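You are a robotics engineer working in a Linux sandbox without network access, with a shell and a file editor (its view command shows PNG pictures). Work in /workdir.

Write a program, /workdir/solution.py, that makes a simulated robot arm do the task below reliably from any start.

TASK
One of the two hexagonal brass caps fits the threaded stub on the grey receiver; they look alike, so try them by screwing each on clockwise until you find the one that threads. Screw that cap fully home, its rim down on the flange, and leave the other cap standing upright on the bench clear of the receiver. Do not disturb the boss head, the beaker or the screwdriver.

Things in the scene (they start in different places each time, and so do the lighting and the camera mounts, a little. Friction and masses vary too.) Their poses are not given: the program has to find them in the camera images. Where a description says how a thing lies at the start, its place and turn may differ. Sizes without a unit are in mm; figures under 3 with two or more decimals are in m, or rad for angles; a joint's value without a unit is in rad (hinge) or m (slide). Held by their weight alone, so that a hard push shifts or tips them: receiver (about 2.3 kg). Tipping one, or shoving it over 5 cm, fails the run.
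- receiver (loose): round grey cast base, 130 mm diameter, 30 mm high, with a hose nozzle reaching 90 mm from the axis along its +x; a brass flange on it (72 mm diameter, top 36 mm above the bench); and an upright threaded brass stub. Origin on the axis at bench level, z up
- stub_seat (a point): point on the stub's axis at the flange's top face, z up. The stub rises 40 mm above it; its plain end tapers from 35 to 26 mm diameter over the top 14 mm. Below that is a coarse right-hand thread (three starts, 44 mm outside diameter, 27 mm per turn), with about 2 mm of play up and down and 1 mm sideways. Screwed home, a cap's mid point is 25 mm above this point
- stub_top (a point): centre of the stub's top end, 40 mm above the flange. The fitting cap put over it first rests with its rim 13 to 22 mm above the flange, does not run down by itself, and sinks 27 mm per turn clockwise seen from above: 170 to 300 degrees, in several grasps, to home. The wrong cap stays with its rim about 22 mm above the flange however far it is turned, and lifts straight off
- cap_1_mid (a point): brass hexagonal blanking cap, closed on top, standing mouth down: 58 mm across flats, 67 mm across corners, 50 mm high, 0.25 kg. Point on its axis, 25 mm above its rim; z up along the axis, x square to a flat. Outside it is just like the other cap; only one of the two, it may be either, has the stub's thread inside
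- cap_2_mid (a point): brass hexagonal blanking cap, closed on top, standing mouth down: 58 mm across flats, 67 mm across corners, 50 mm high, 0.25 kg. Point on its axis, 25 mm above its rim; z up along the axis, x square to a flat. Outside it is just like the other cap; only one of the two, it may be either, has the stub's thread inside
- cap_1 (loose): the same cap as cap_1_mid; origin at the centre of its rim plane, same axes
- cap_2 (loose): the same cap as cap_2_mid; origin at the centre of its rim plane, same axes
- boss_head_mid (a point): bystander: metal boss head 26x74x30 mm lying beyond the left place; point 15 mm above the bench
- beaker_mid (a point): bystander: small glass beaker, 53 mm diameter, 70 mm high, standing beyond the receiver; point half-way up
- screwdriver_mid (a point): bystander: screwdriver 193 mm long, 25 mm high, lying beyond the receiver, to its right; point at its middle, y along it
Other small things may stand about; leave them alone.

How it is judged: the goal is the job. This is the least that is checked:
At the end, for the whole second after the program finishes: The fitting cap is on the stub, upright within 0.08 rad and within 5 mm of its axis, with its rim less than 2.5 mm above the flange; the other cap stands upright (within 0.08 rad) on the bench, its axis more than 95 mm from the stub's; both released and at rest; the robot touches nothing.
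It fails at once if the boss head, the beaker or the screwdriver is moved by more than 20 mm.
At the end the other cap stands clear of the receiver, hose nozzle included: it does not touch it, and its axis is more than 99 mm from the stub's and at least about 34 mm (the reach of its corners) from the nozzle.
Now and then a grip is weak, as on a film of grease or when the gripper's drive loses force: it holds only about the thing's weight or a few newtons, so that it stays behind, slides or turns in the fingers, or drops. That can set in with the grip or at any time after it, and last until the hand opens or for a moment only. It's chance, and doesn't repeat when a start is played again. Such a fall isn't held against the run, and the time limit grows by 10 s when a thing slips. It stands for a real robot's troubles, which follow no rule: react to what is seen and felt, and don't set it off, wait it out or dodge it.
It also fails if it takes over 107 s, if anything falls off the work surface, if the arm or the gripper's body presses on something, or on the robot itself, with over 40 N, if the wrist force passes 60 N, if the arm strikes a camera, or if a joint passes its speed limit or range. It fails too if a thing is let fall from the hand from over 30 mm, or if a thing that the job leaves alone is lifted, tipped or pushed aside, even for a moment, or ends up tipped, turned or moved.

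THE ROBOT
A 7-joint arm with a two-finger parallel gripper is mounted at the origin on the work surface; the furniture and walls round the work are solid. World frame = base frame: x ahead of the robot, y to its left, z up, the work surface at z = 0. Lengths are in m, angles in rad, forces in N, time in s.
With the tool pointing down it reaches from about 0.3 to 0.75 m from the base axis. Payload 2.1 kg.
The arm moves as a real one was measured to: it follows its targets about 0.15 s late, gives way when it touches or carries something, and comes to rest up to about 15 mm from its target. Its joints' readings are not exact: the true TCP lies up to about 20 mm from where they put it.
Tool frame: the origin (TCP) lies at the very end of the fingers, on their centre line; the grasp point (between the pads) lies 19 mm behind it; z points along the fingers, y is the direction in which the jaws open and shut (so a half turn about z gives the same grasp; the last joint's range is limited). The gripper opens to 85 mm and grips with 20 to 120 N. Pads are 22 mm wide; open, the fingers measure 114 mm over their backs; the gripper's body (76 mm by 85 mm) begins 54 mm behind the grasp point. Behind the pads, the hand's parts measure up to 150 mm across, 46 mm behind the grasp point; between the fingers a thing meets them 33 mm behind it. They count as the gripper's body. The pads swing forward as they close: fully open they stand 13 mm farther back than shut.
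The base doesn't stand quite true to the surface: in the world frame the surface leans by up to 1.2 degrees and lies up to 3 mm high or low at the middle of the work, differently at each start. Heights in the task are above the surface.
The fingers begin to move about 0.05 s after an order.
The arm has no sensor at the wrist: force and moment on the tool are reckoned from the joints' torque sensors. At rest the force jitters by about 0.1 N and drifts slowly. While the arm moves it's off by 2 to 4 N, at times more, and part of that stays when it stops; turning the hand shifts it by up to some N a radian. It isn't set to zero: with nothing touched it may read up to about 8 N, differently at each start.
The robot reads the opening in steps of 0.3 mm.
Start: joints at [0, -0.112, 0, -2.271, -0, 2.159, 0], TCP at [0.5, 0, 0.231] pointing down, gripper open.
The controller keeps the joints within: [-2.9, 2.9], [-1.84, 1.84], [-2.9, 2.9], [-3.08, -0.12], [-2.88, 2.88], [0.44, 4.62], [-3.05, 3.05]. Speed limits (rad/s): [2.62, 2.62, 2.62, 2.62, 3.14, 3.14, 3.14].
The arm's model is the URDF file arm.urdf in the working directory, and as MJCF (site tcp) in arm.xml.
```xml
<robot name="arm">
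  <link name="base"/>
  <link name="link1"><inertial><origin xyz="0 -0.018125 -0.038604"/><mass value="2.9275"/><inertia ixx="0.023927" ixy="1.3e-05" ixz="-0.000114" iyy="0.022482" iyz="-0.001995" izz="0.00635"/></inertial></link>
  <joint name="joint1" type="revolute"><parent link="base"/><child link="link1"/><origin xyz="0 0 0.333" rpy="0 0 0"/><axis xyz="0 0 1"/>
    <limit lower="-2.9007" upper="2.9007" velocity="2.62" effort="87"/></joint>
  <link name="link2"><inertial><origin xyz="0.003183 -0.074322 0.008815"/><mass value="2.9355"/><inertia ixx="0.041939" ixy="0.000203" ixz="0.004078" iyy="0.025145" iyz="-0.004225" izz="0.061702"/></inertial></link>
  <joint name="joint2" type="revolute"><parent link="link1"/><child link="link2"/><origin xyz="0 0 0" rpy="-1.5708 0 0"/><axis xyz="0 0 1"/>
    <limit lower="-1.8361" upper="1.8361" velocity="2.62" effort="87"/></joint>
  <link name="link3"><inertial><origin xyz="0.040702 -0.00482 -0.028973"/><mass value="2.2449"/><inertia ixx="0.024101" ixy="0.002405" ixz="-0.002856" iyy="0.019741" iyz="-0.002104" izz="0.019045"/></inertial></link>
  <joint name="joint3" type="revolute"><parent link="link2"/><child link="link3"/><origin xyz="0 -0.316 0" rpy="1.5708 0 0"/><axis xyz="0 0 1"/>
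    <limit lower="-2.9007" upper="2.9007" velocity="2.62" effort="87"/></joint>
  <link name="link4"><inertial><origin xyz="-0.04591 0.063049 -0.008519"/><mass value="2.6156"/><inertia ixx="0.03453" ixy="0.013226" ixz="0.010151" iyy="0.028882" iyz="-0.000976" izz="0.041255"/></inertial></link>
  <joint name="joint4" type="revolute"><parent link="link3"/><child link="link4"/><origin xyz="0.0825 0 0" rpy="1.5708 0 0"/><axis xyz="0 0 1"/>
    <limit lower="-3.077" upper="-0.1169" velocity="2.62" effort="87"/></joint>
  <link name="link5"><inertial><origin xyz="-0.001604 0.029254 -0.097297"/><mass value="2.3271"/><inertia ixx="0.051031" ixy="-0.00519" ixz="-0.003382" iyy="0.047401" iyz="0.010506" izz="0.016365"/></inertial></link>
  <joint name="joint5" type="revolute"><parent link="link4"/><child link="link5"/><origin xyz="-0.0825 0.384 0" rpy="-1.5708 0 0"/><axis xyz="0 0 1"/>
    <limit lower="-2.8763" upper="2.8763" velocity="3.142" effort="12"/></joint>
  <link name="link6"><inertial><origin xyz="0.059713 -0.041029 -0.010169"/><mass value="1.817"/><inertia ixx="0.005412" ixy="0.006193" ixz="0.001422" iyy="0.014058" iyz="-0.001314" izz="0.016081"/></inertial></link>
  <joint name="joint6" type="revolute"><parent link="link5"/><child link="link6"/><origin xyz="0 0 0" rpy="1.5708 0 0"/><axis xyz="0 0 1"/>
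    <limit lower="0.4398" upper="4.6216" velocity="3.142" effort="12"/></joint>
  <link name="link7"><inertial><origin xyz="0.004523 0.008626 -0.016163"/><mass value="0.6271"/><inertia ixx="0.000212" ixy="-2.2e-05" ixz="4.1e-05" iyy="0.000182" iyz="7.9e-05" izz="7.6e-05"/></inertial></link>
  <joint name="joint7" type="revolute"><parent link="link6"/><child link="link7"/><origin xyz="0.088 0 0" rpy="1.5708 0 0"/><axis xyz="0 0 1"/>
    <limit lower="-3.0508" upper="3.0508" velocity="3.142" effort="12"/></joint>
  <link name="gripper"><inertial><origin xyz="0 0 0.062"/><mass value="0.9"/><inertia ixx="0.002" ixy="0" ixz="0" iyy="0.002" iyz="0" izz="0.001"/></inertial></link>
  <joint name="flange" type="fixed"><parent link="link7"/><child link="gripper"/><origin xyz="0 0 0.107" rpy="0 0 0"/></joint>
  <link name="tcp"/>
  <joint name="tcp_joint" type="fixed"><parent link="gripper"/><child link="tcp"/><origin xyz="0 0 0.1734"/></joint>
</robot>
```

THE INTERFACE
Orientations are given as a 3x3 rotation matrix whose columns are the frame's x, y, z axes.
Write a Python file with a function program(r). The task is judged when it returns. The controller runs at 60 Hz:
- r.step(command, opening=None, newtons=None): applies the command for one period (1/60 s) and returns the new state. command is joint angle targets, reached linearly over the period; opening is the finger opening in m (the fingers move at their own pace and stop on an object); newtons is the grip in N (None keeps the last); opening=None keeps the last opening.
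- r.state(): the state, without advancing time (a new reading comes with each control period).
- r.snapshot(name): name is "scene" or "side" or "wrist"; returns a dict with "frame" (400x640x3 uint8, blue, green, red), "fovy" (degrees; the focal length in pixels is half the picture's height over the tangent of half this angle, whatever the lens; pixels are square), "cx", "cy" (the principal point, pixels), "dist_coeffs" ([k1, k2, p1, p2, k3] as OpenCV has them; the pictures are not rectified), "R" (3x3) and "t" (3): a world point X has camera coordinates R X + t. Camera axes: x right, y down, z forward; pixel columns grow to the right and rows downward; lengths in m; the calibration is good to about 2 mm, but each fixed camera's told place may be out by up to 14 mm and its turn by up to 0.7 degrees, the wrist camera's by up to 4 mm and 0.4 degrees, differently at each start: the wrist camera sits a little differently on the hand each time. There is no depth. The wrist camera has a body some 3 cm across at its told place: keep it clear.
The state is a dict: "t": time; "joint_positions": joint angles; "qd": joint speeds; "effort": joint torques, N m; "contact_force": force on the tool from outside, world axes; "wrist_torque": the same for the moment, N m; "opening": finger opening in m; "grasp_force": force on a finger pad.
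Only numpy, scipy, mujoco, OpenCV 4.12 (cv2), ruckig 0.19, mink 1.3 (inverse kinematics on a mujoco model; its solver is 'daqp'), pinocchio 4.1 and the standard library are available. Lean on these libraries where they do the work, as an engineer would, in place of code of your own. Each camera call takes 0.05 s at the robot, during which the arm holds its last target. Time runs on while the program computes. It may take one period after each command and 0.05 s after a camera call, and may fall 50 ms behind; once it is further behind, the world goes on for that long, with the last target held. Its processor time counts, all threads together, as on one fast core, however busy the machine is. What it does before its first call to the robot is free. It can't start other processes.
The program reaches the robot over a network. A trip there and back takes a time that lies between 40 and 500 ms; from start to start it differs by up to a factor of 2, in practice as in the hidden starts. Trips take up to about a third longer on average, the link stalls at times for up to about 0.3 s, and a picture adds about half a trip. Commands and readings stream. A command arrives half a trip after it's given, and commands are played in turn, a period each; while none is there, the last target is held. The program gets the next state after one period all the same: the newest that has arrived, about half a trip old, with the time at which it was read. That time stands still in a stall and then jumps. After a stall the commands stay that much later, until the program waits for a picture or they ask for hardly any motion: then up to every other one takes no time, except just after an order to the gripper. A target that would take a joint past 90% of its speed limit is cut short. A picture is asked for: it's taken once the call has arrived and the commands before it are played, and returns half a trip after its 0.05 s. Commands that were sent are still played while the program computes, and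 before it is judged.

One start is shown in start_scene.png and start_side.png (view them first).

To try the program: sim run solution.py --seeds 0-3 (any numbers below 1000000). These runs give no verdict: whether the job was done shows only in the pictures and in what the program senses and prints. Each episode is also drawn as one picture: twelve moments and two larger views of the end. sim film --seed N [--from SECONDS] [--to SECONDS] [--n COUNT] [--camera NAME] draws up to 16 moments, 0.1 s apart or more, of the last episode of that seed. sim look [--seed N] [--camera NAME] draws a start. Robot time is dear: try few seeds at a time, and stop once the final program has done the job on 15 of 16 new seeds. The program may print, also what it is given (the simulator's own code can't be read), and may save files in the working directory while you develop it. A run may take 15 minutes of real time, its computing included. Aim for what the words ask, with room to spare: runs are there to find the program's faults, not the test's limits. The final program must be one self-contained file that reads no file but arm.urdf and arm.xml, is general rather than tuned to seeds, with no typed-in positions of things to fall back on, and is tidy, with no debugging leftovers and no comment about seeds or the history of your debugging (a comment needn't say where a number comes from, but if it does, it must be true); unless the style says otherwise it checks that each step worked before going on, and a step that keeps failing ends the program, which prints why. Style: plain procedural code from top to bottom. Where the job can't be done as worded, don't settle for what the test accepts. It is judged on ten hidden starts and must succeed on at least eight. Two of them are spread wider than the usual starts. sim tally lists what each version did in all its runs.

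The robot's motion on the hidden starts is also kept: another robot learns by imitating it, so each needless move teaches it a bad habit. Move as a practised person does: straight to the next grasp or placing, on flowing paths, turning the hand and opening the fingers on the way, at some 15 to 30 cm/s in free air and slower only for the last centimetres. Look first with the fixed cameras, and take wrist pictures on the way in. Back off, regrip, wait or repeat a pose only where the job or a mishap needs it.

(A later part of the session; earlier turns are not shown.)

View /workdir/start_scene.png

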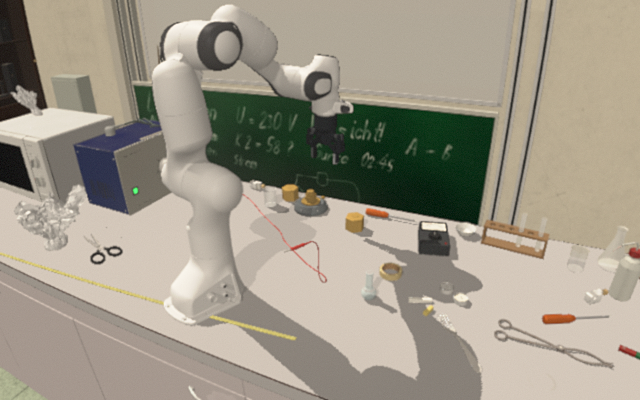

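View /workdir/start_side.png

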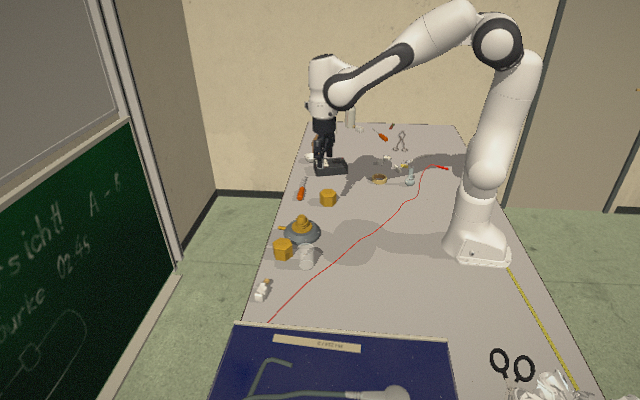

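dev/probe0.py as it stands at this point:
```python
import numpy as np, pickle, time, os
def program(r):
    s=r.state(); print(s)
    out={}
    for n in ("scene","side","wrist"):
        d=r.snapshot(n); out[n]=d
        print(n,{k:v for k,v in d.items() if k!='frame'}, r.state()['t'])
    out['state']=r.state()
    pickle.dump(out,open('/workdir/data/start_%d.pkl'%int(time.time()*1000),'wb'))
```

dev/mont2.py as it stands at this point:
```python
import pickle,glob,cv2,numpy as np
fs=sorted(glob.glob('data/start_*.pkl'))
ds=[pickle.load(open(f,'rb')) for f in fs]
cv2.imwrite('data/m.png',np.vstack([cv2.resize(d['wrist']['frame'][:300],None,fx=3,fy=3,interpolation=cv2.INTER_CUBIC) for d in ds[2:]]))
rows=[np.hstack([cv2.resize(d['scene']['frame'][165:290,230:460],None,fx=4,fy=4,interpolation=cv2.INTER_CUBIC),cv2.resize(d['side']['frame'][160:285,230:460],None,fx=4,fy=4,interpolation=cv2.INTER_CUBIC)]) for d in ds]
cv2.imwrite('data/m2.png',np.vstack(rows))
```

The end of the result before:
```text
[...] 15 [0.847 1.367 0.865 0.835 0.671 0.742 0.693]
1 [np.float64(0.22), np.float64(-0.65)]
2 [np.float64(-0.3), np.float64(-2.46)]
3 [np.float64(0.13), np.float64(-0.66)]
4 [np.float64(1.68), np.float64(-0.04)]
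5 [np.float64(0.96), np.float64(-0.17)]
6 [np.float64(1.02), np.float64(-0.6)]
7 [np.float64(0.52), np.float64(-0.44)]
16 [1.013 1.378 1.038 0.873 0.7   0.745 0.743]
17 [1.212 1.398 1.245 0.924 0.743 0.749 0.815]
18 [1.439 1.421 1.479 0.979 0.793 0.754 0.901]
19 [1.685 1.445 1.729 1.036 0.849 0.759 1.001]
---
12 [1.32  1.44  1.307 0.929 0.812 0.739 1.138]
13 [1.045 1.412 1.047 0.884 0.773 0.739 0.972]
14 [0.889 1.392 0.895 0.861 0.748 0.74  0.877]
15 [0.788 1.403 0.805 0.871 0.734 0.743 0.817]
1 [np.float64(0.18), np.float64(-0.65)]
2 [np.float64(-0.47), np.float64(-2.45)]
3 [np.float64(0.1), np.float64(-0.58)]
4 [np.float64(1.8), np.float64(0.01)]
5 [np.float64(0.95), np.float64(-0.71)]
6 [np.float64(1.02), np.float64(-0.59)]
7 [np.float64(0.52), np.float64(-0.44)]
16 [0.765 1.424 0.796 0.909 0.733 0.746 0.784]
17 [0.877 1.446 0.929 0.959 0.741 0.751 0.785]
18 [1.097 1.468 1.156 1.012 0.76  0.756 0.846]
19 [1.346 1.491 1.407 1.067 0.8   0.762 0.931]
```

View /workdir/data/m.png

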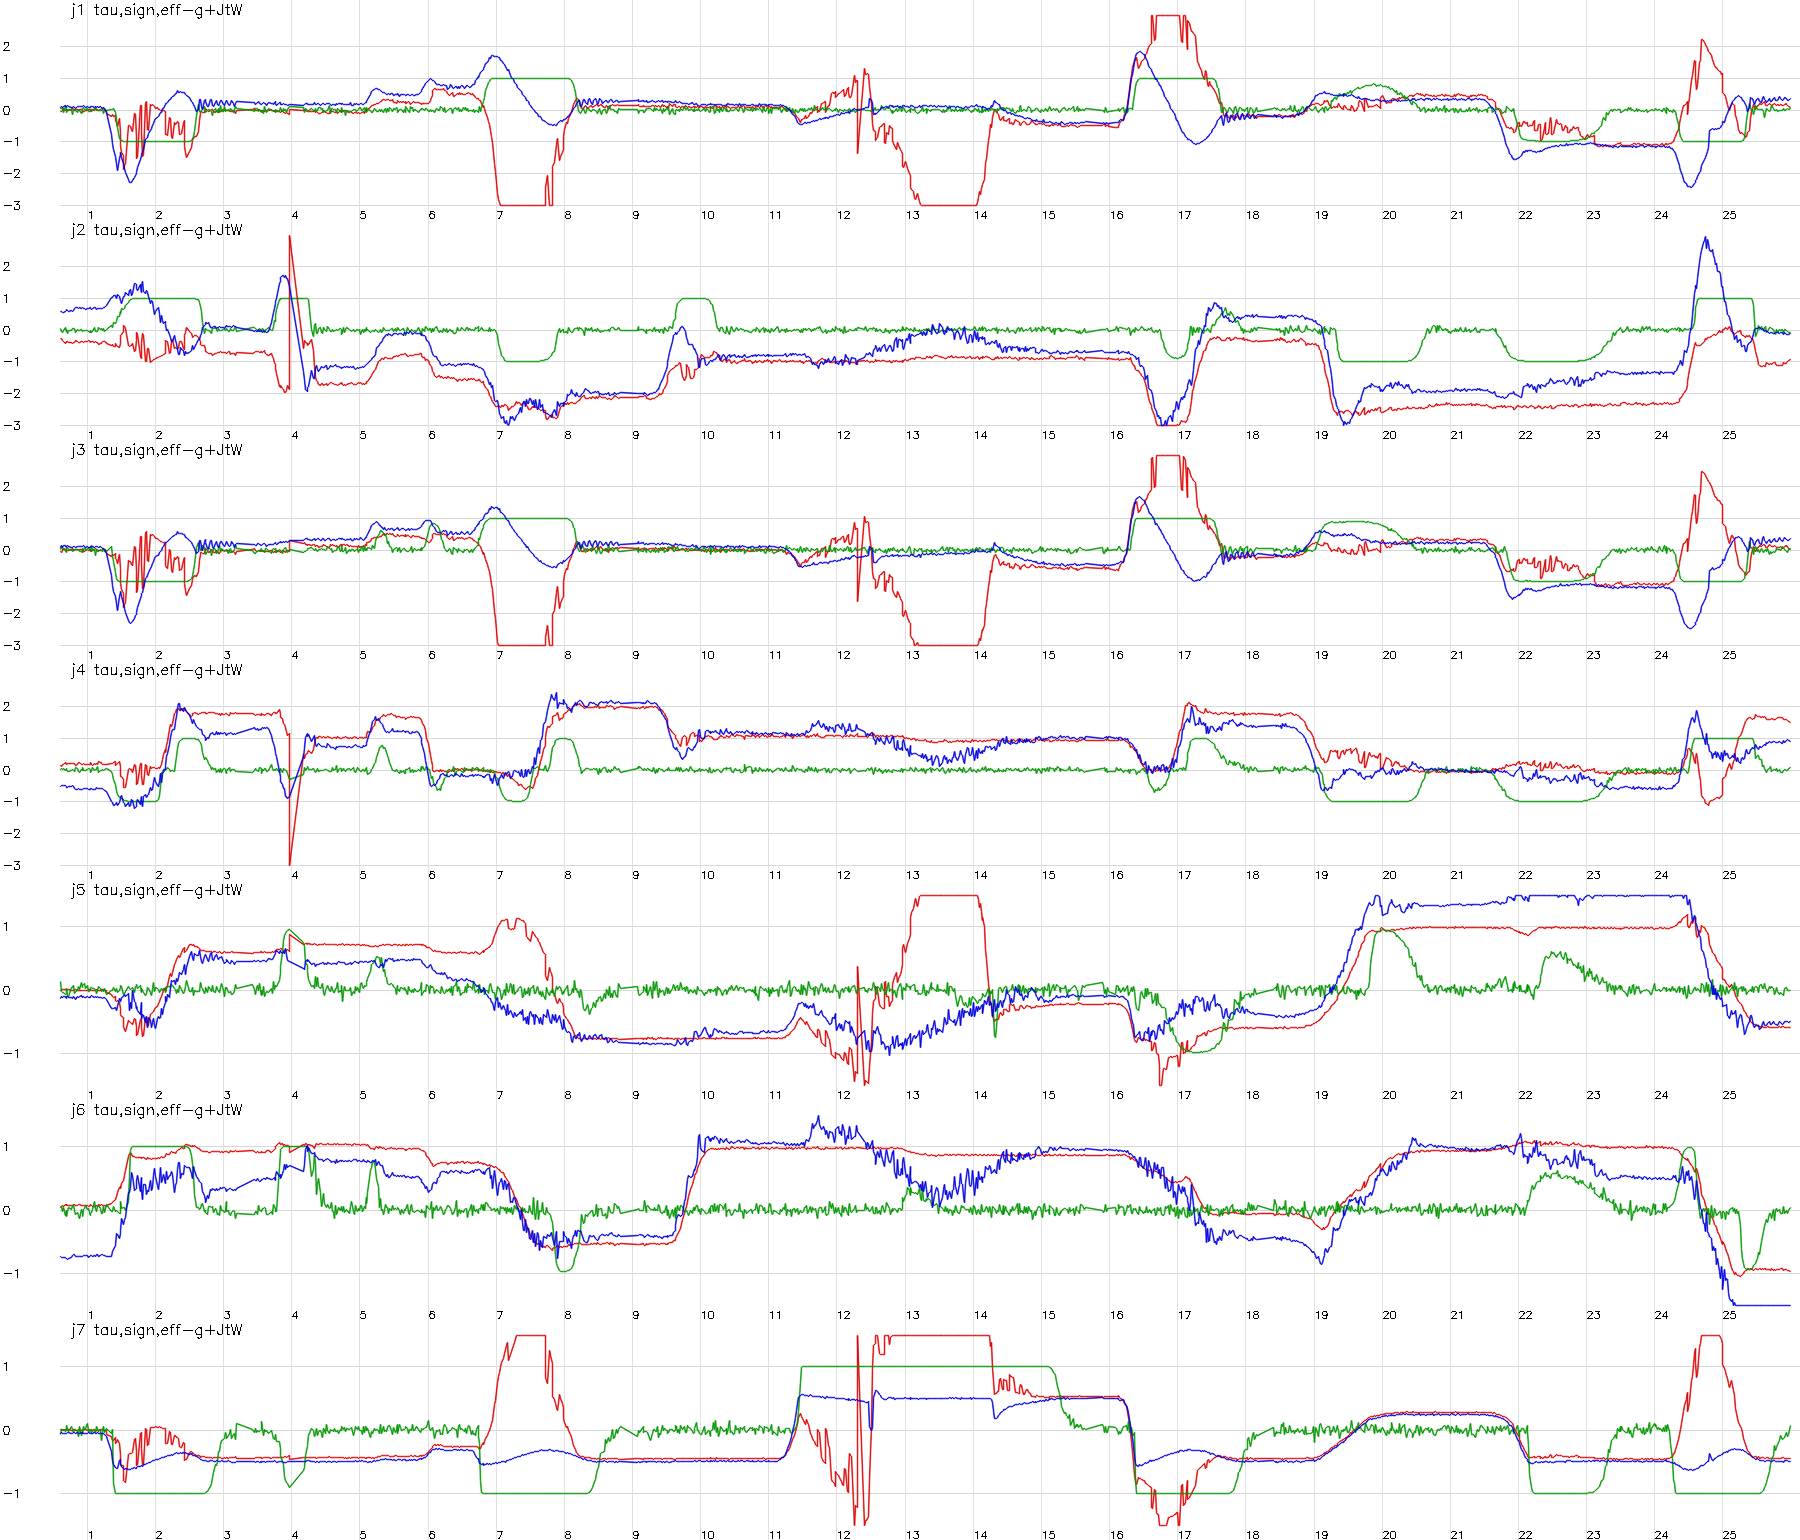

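```bash
cd /workdir; cat > dev/probe0.py <<'E'
import numpy as np, pickle, time
def program(r):
    out={n:r.snapshot(n) for n in ("scene","side","wrist")}
    out['state']=r.state()
    f='/workdir/data/start_%d.pkl'%int(time.time()*1000); print(f)
    pickle.dump(out,open(f,'wb'))
E
sim run dev/probe0.py --seeds 6-25 | grep -E "^seed|data/" | paste - - | awk '{print $2,$NF}' | tee data/startmap.txt | head -3
python3 - <<'E'
import pickle,glob,cv2,numpy as np
ds=[pickle.load(open(f,'rb')) for f in sorted(glob.glob('data/start_*.pkl'))][4:]
cv2.imwrite('data/m.png',np.vstack([np.hstack([d['wrist']['frame'][:320] for d in ds[i:i+4]]) for i in range(0,20,4)]))
E
```

View /workdir/data/m.png

```text
6: /workdir/data/start_1799219945979.pkl
7: /workdir/data/start_1799219946499.pkl
8: /workdir/data/start_1799219945936.pkl
```

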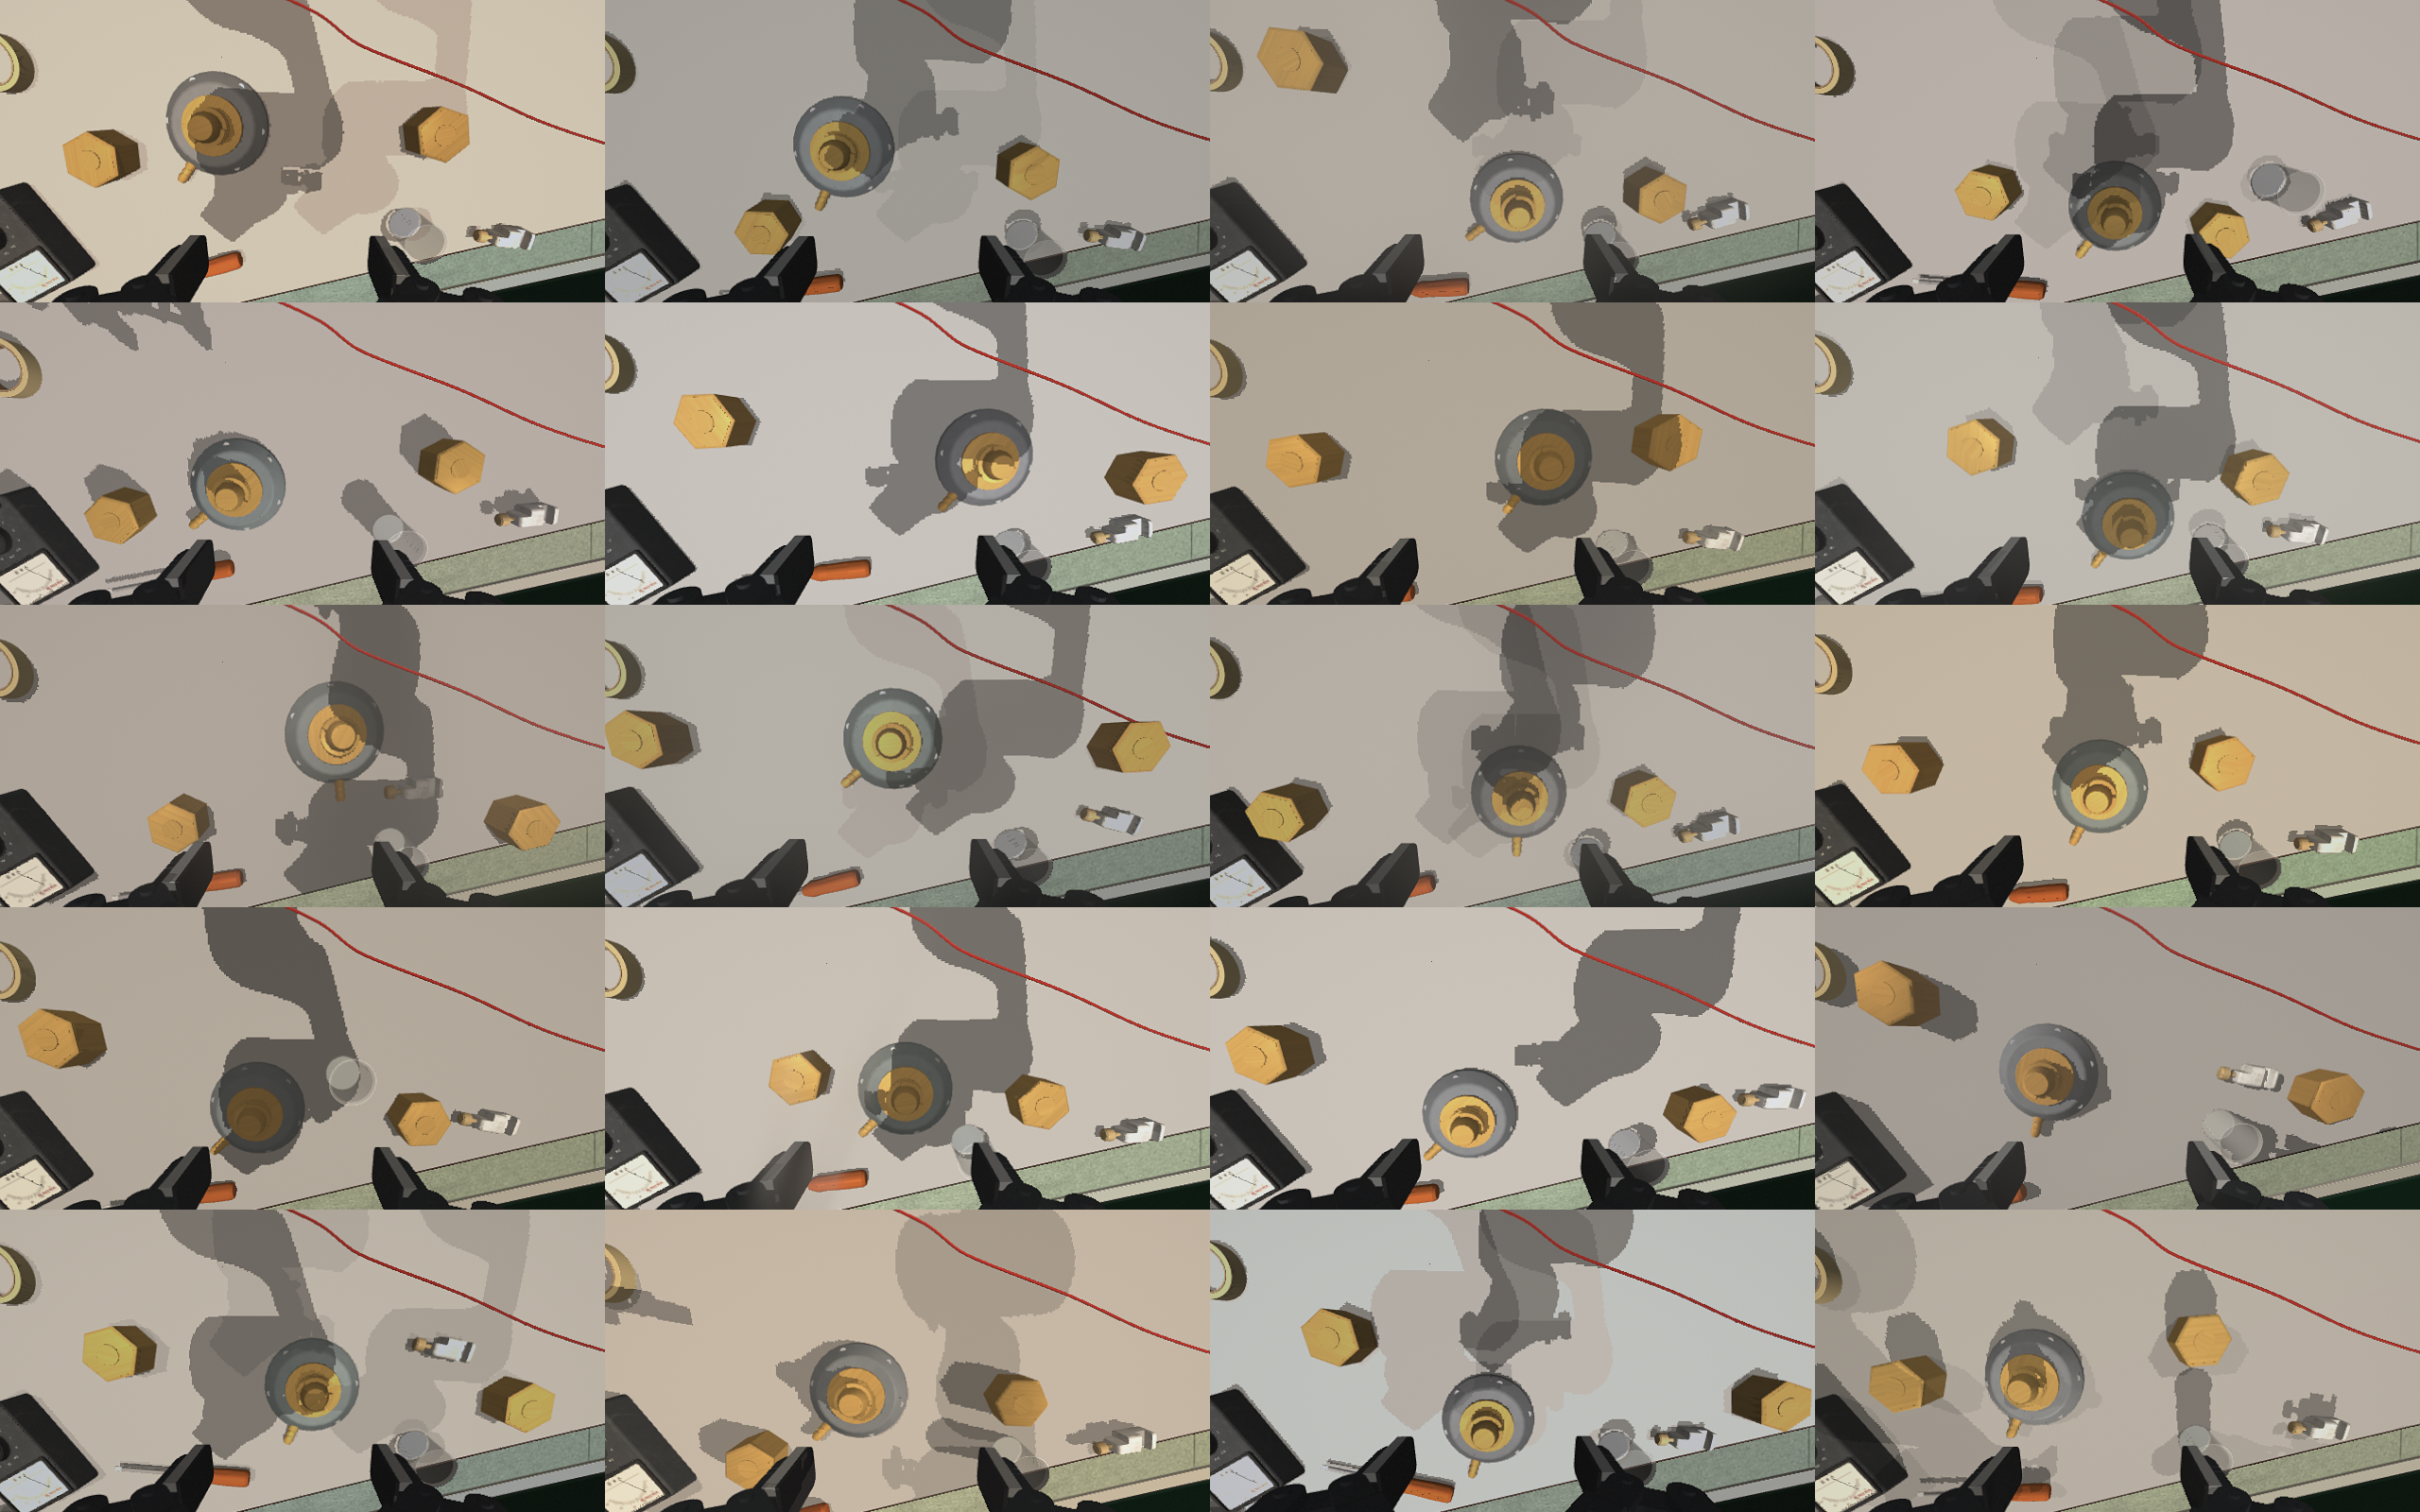

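```bash
cd /workdir; cat > dev/col.py <<'E'
import pickle,glob,cv2,numpy as np
ds=[pickle.load(open(f,'rb')) for f in sorted(glob.glob('data/start_*.pkl'))]
ims=[]
for n,sl in (('wrist',np.s_[:290,:]),('scene',np.s_[175:290,230:460]),('side',np.s_[160:285,240:440])):
    H=np.zeros((600,600))
    for d in ds:
        f=cv2.GaussianBlur(d[n]['frame'],(3,3),0)[sl].astype(np.float32)+4
        L=np.log(f); g=f[...,1]; b=np.median(L[g>np.percentile(g,50)],axis=0); L-=b
        u=(L[...,2]-L[...,0]); v=(L[...,2]-L[...,1]); m=g>25
        H+=np.histogram2d(v[m],u[m],600,[[-.5,1.5],[-.5,2.5]])[0]
    im=cv2.applyColorMap((np.clip(np.log1p(H)/5,0,1)*255).astype(np.uint8),cv2.COLORMAP_JET)
    for u in np.arange(-.5,2.5,.25): x=int((u+.5)*200);cv2.line(im,(x,0),(x,600),(90,90,90));cv2.putText(im,'%.2f'%u,(x,595),0,.35,(255,255,255))
    for v in np.arange(-.5,1.5,.25): y=int((v+.5)*300);cv2.line(im,(0,y),(600,y),(90,90,90));cv2.putText(im,'%.2f'%v,(0,y),0,.35,(255,255,255))
    ims.append(im)
cv2.imwrite('data/m.png',np.hstack(ims))
rows=[]
for i in (0,7,8,11,12,16,19,21):
    d=ds[i];rows.append(np.hstack([cv2.resize(d['wrist']['frame'][150:300,320:600],None,fx=2.4,fy=2.4),cv2.resize(d['side']['frame'][200:290,235:335],None,fx=4,fy=4),cv2.resize(d['scene']['frame'][160:232,245:345],None,fx=5,fy=5)]))
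cv2.imwrite('data/m2.png',np.hstack([np.vstack(rows[:4]),np.vstack(rows[4:])]))
E
python3 dev/col.py
```

View /workdir/data/m.png

View /workdir/data/m2.png

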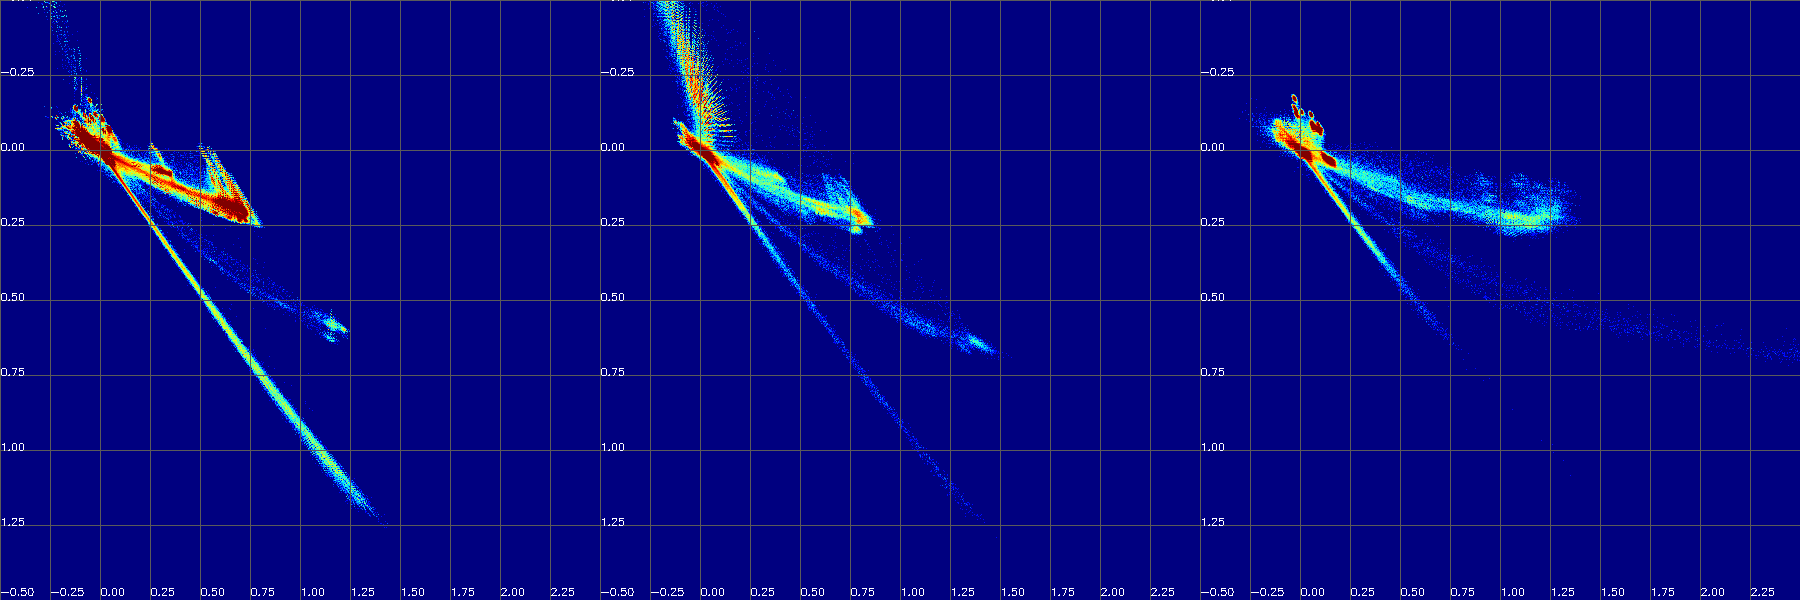

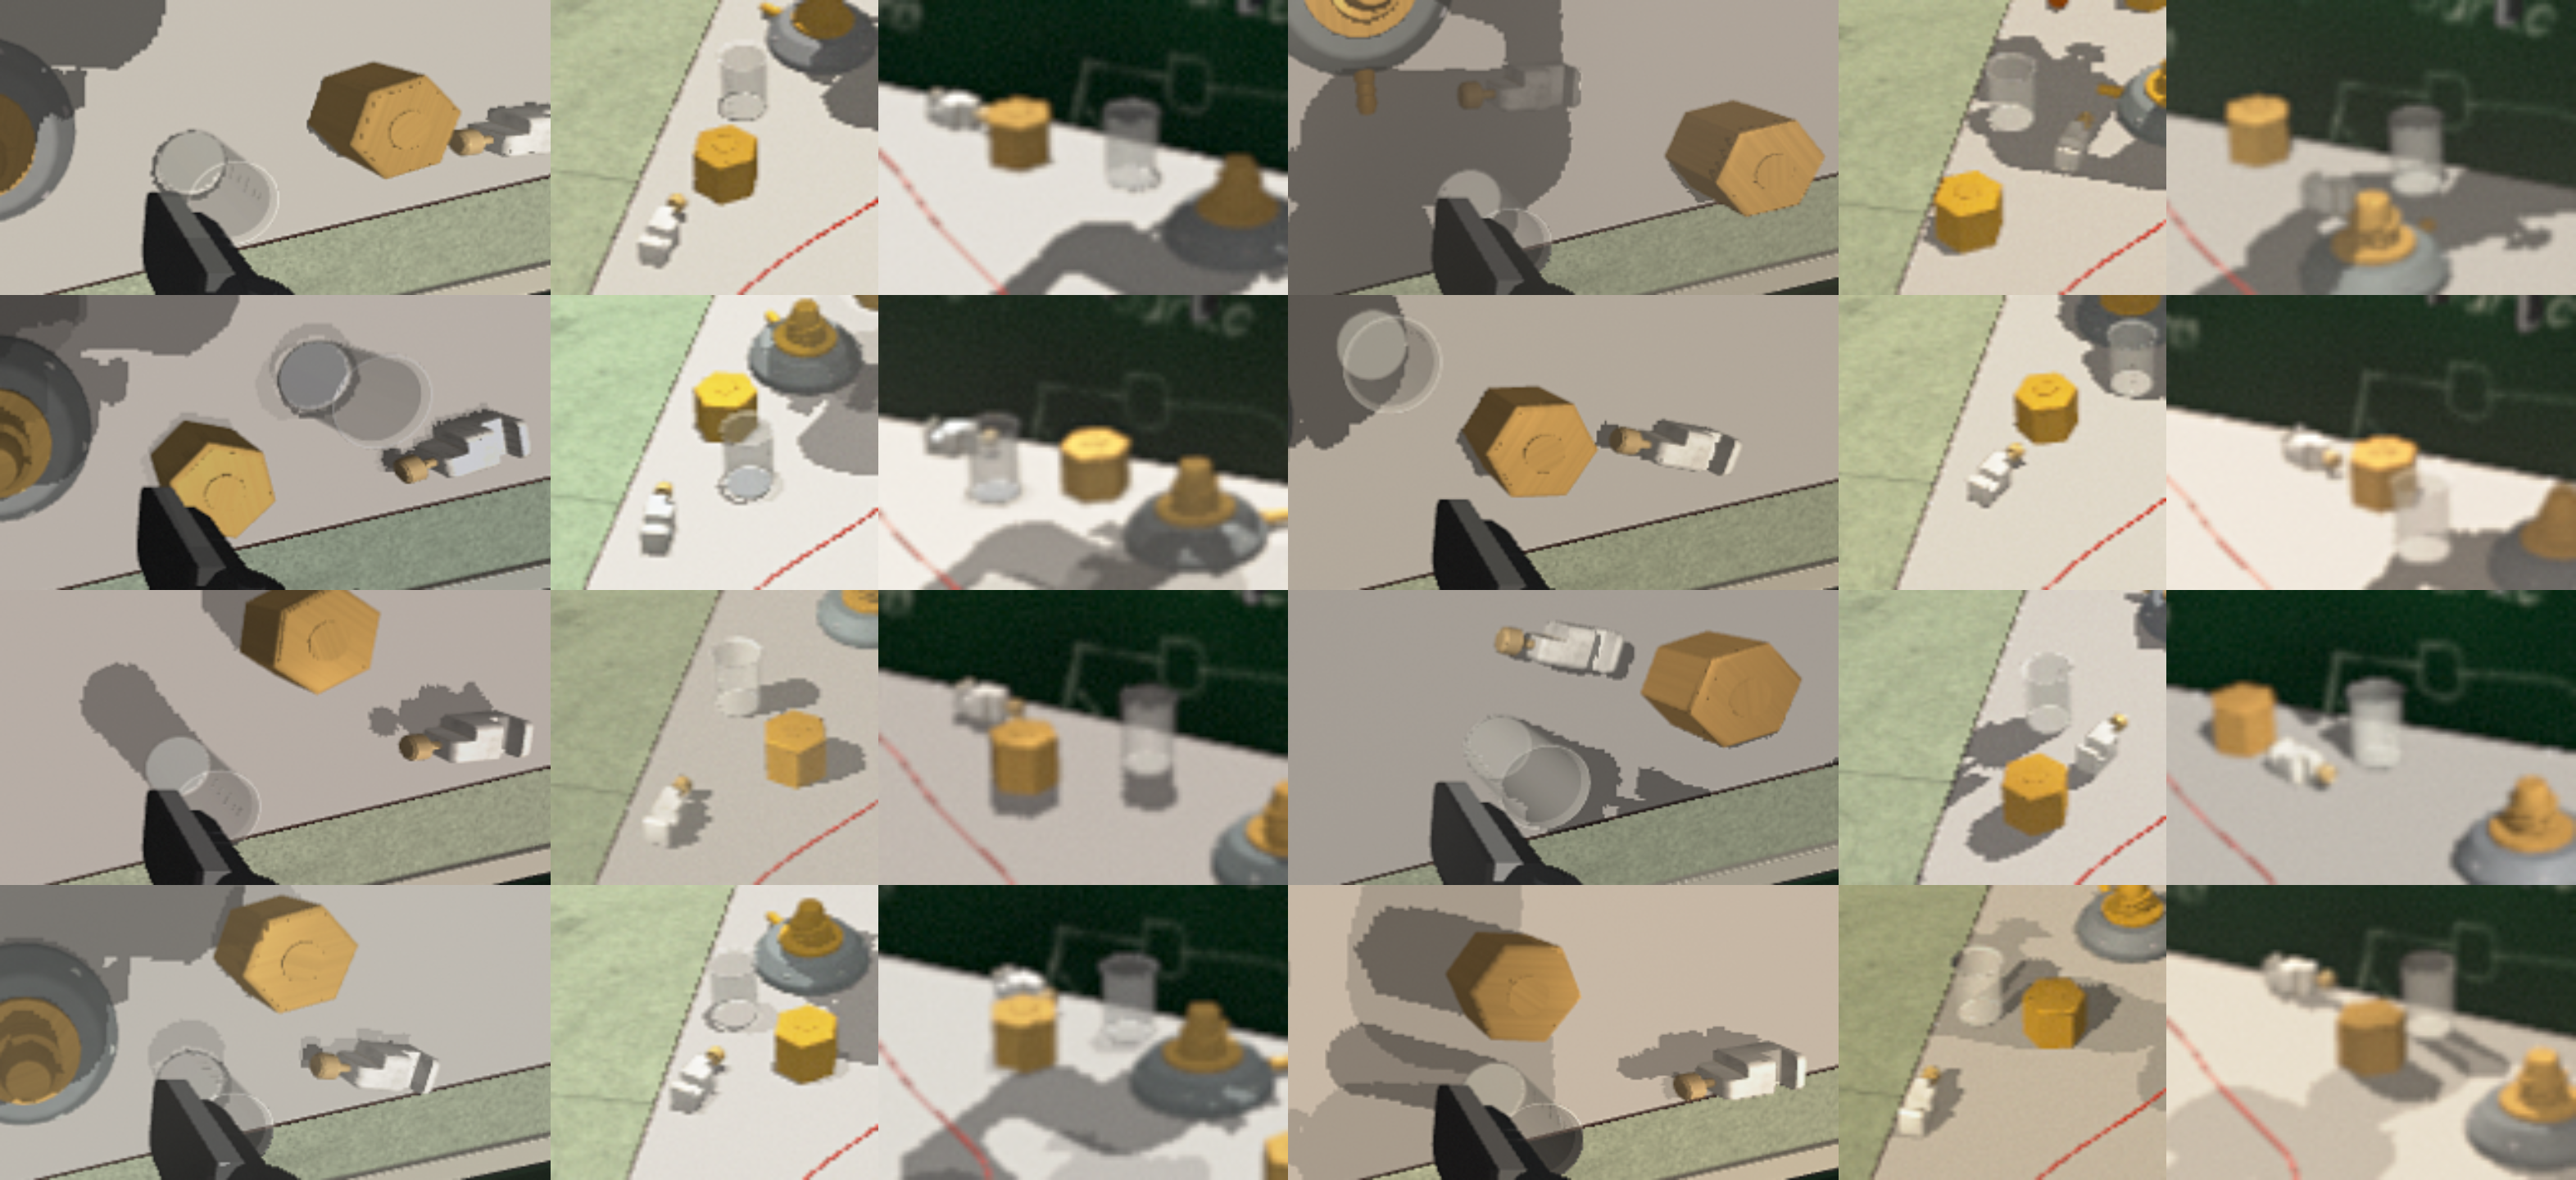

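```bash
cd /workdir; python3 - <<'E'
import pickle,glob,cv2,numpy as np
fs=sorted(glob.glob('data/p1_*'))
log,pics=pickle.load(open(fs[0],'rb'))
z=lambda im,x,y,w,s:cv2.resize(im[y:y+w,x:x+w],None,fx=s,fy=s,interpolation=cv2.INTER_CUBIC)
a=np.hstack([z(pics[4]['frame'],420,20,150,6),z(pics[5]['frame'],125,85,180,5)])
b=np.hstack([z(pics[3]['frame'],120,200,150,6),z(pics[3]['frame'],350,200,150,6)])
cv2.imwrite('data/m.png',np.vstack([a,b]))
import mujoco
M=mujoco.MjModel.from_xml_path('arm.xml');D=mujoco.MjData(M)
np.set_printoptions(precision=5,suppress=True)
for f in fs:
  log,pics=pickle.load(open(f,'rb'))
  for d in pics[2:]:
    D.qpos[:]=d['state']['joint_positions'];mujoco.mj_kinematics(M,D);p=D.site_xpos[0];R=D.site_xmat[0].reshape(3,3)
    print(R.T@(-d['R'].T@d['t']-p),cv2.Rodrigues(R.T@d['R'].T)[0].ravel())
print(R.T@d['R'].T)
E
```

View /workdir/data/m.png

```text
[-0.07264 -0.00638 -0.14453] [-0.22576  0.22625 -1.5596 ]
[-0.07264 -0.00638 -0.14453] [-0.22576  0.22625 -1.55959]
[-0.07264 -0.00638 -0.14453] [-0.22576  0.22626 -1.55959]
[-0.07264 -0.00638 -0.14453] [-0.22576  0.22627 -1.5596 ]
[-0.07264 -0.00638 -0.14453] [-0.22576  0.22625 -1.55957]
[-0.07264 -0.00638 -0.14453] [-0.22576  0.22624 -1.55959]
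[-0.07264 -0.00638 -0.14453] [-0.22576  0.22625 -1.55961]
[-0.07265 -0.00638 -0.14453] [-0.22575  0.22625 -1.55958]
[-0.07265 -0.00639 -0.14453] [-0.22576  0.22625 -1.55957]
[-0.07264 -0.00639 -0.14453] [-0.22575  0.22626 -1.5596 ]
[-0.07264 -0.00638 -0.14453] [-0.22576  0.22625 -1.55959]
[-0.07264 -0.00638 -0.14453] [-0.22576  0.22625 -1.55958]
[[-0.00066  0.95884  0.28395]
 [-1.      -0.00057 -0.0004 ]
 [-0.00022 -0.28395  0.95884]]
```

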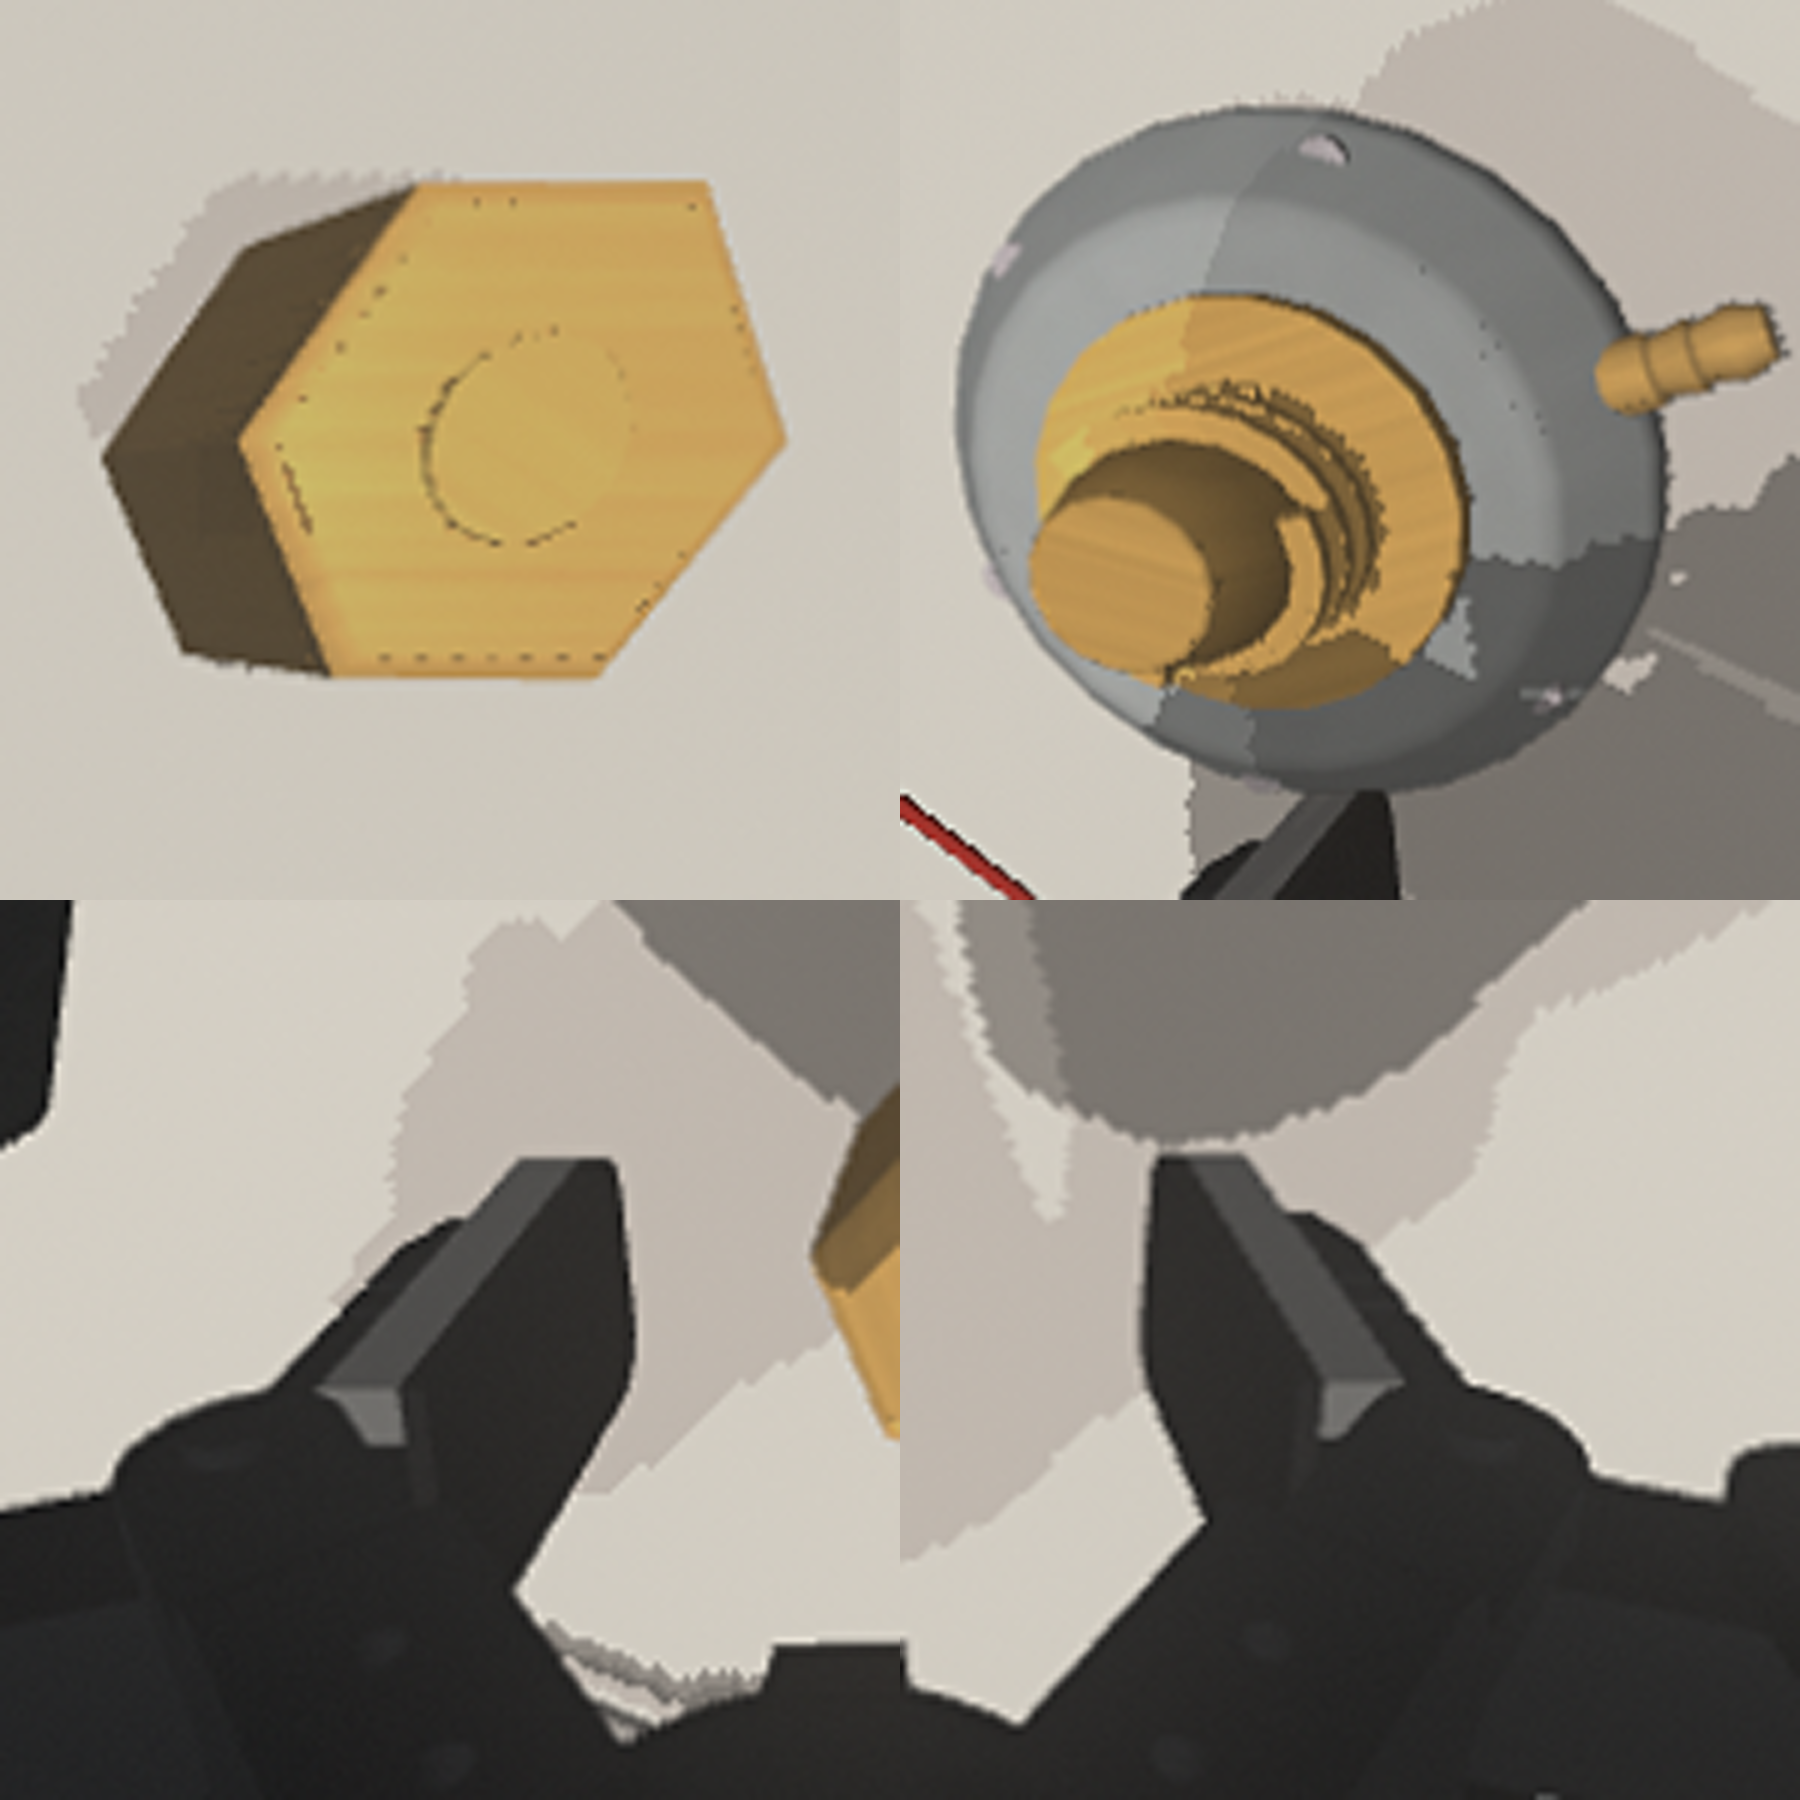

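```bash
cd /workdir; cat > dev/col2.py <<'E'
import pickle,glob,cv2,numpy as np
ds=[pickle.load(open(f,'rb'))['wrist'] for f in sorted(glob.glob('data/start_*.pkl'))]
for f in sorted(glob.glob('data/p1_*')): ds+=pickle.load(open(f,'rb'))[1][2:]
H=np.zeros((512,600))
for d in ds:
    f=cv2.GaussianBlur(d['frame'],(3,3),0).astype(np.float32)+4
    L=np.log(f); g=f[...,1]; b=np.median(L[g>np.percentile(g,60)],axis=0); L-=b
    print(np.exp(b).round(0),np.median(f[360:390,280:360],axis=(0,1)),end='; ')
    u=(L[...,2]-L[...,0]); v=(L[...,2]-L[...,1]); m=(v<.45*u+.1)&(cv2.morphologyEx(g,cv2.MORPH_GRADIENT,np.ones((3,3)))<12)
    H+=np.histogram2d(f[...,2][m],u[m],[512,600],[[0,256],[-.25,1.25]])[0]
im=cv2.applyColorMap((np.clip(np.log1p(H)/4,0,1)*255).astype(np.uint8),cv2.COLORMAP_JET)
for u in np.arange(-.2,1.25,.1): x=int((u+.25)*400);cv2.line(im,(x,0),(x,600),(90,90,90));cv2.putText(im,'%.1f'%u,(x,505),0,.35,(255,255,255))
cv2.imwrite('data/m.png',cv2.resize(im,None,fx=1.5,fy=1.5))
E
python3 dev/col2.py
```

View /workdir/data/m.png

```text
[184. 195. 202.] [35. 34. 33.]; [161. 168. 173.] [33. 32. 31.]; [166. 182. 196.] [32. 32. 32.]; [168. 178. 186.] [29. 28. 28.]; [181. 201. 211.] [28. 28. 28.]; [161. 168. 172.] [26. 25. 24.]; [165. 174. 181.] [35. 36. 35.]; [172. 179. 187.] [25. 25. 25.]; [169. 177. 187.] [31. 30. 30.]; [192. 198. 203.] [29. 29. 28.]; [157. 171. 181.] [32. 32. 32.]; [182. 190. 195.] [37. 36. 36.]; [158. 168. 178.] [37. 38. 38.]; [171. 180. 184.] [33. 34. 33.]; [169. 178. 186.] [38. 39. 38.]; [166. 186. 200.] [30. 30. 30.]; [159. 172. 182.] [30. 30. 29.]; [185. 196. 205.] [32. 32. 31.]; [190. 198. 206.] [28. 27. 27.]; [153. 161. 168.] [39. 40. 40.]; [171. 183. 193.] [26. 25. 25.]; [169. 187. 203.] [32. 32. 31.]; [192. 196. 194.] [25. 24. 23.]; [167. 179. 188.] [28. 27. 27.]; [185. 195. 199.] [31. 31. 31.]; [199. 210. 215.] [35. 35. 36.]; [193. 203. 208.] [32. 31. 32.]; [195. 206. 211.] [33. 32. 32.]; [198. 210. 214.] [33. 34. 34.]; [198. 208. 214.]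 [34. 34. 33.]; [202. 219. 222.] [27. 27. 26.]; [210. 224. 228.] [29. 28. 27.]; [205. 221. 224.] [28. 27. 27.]; [215. 228. 232.] [29. 29. 29.]; [196. 214. 223.] [29. 28. 28.]; [216. 228. 231.] [29. 29. 28.];
```

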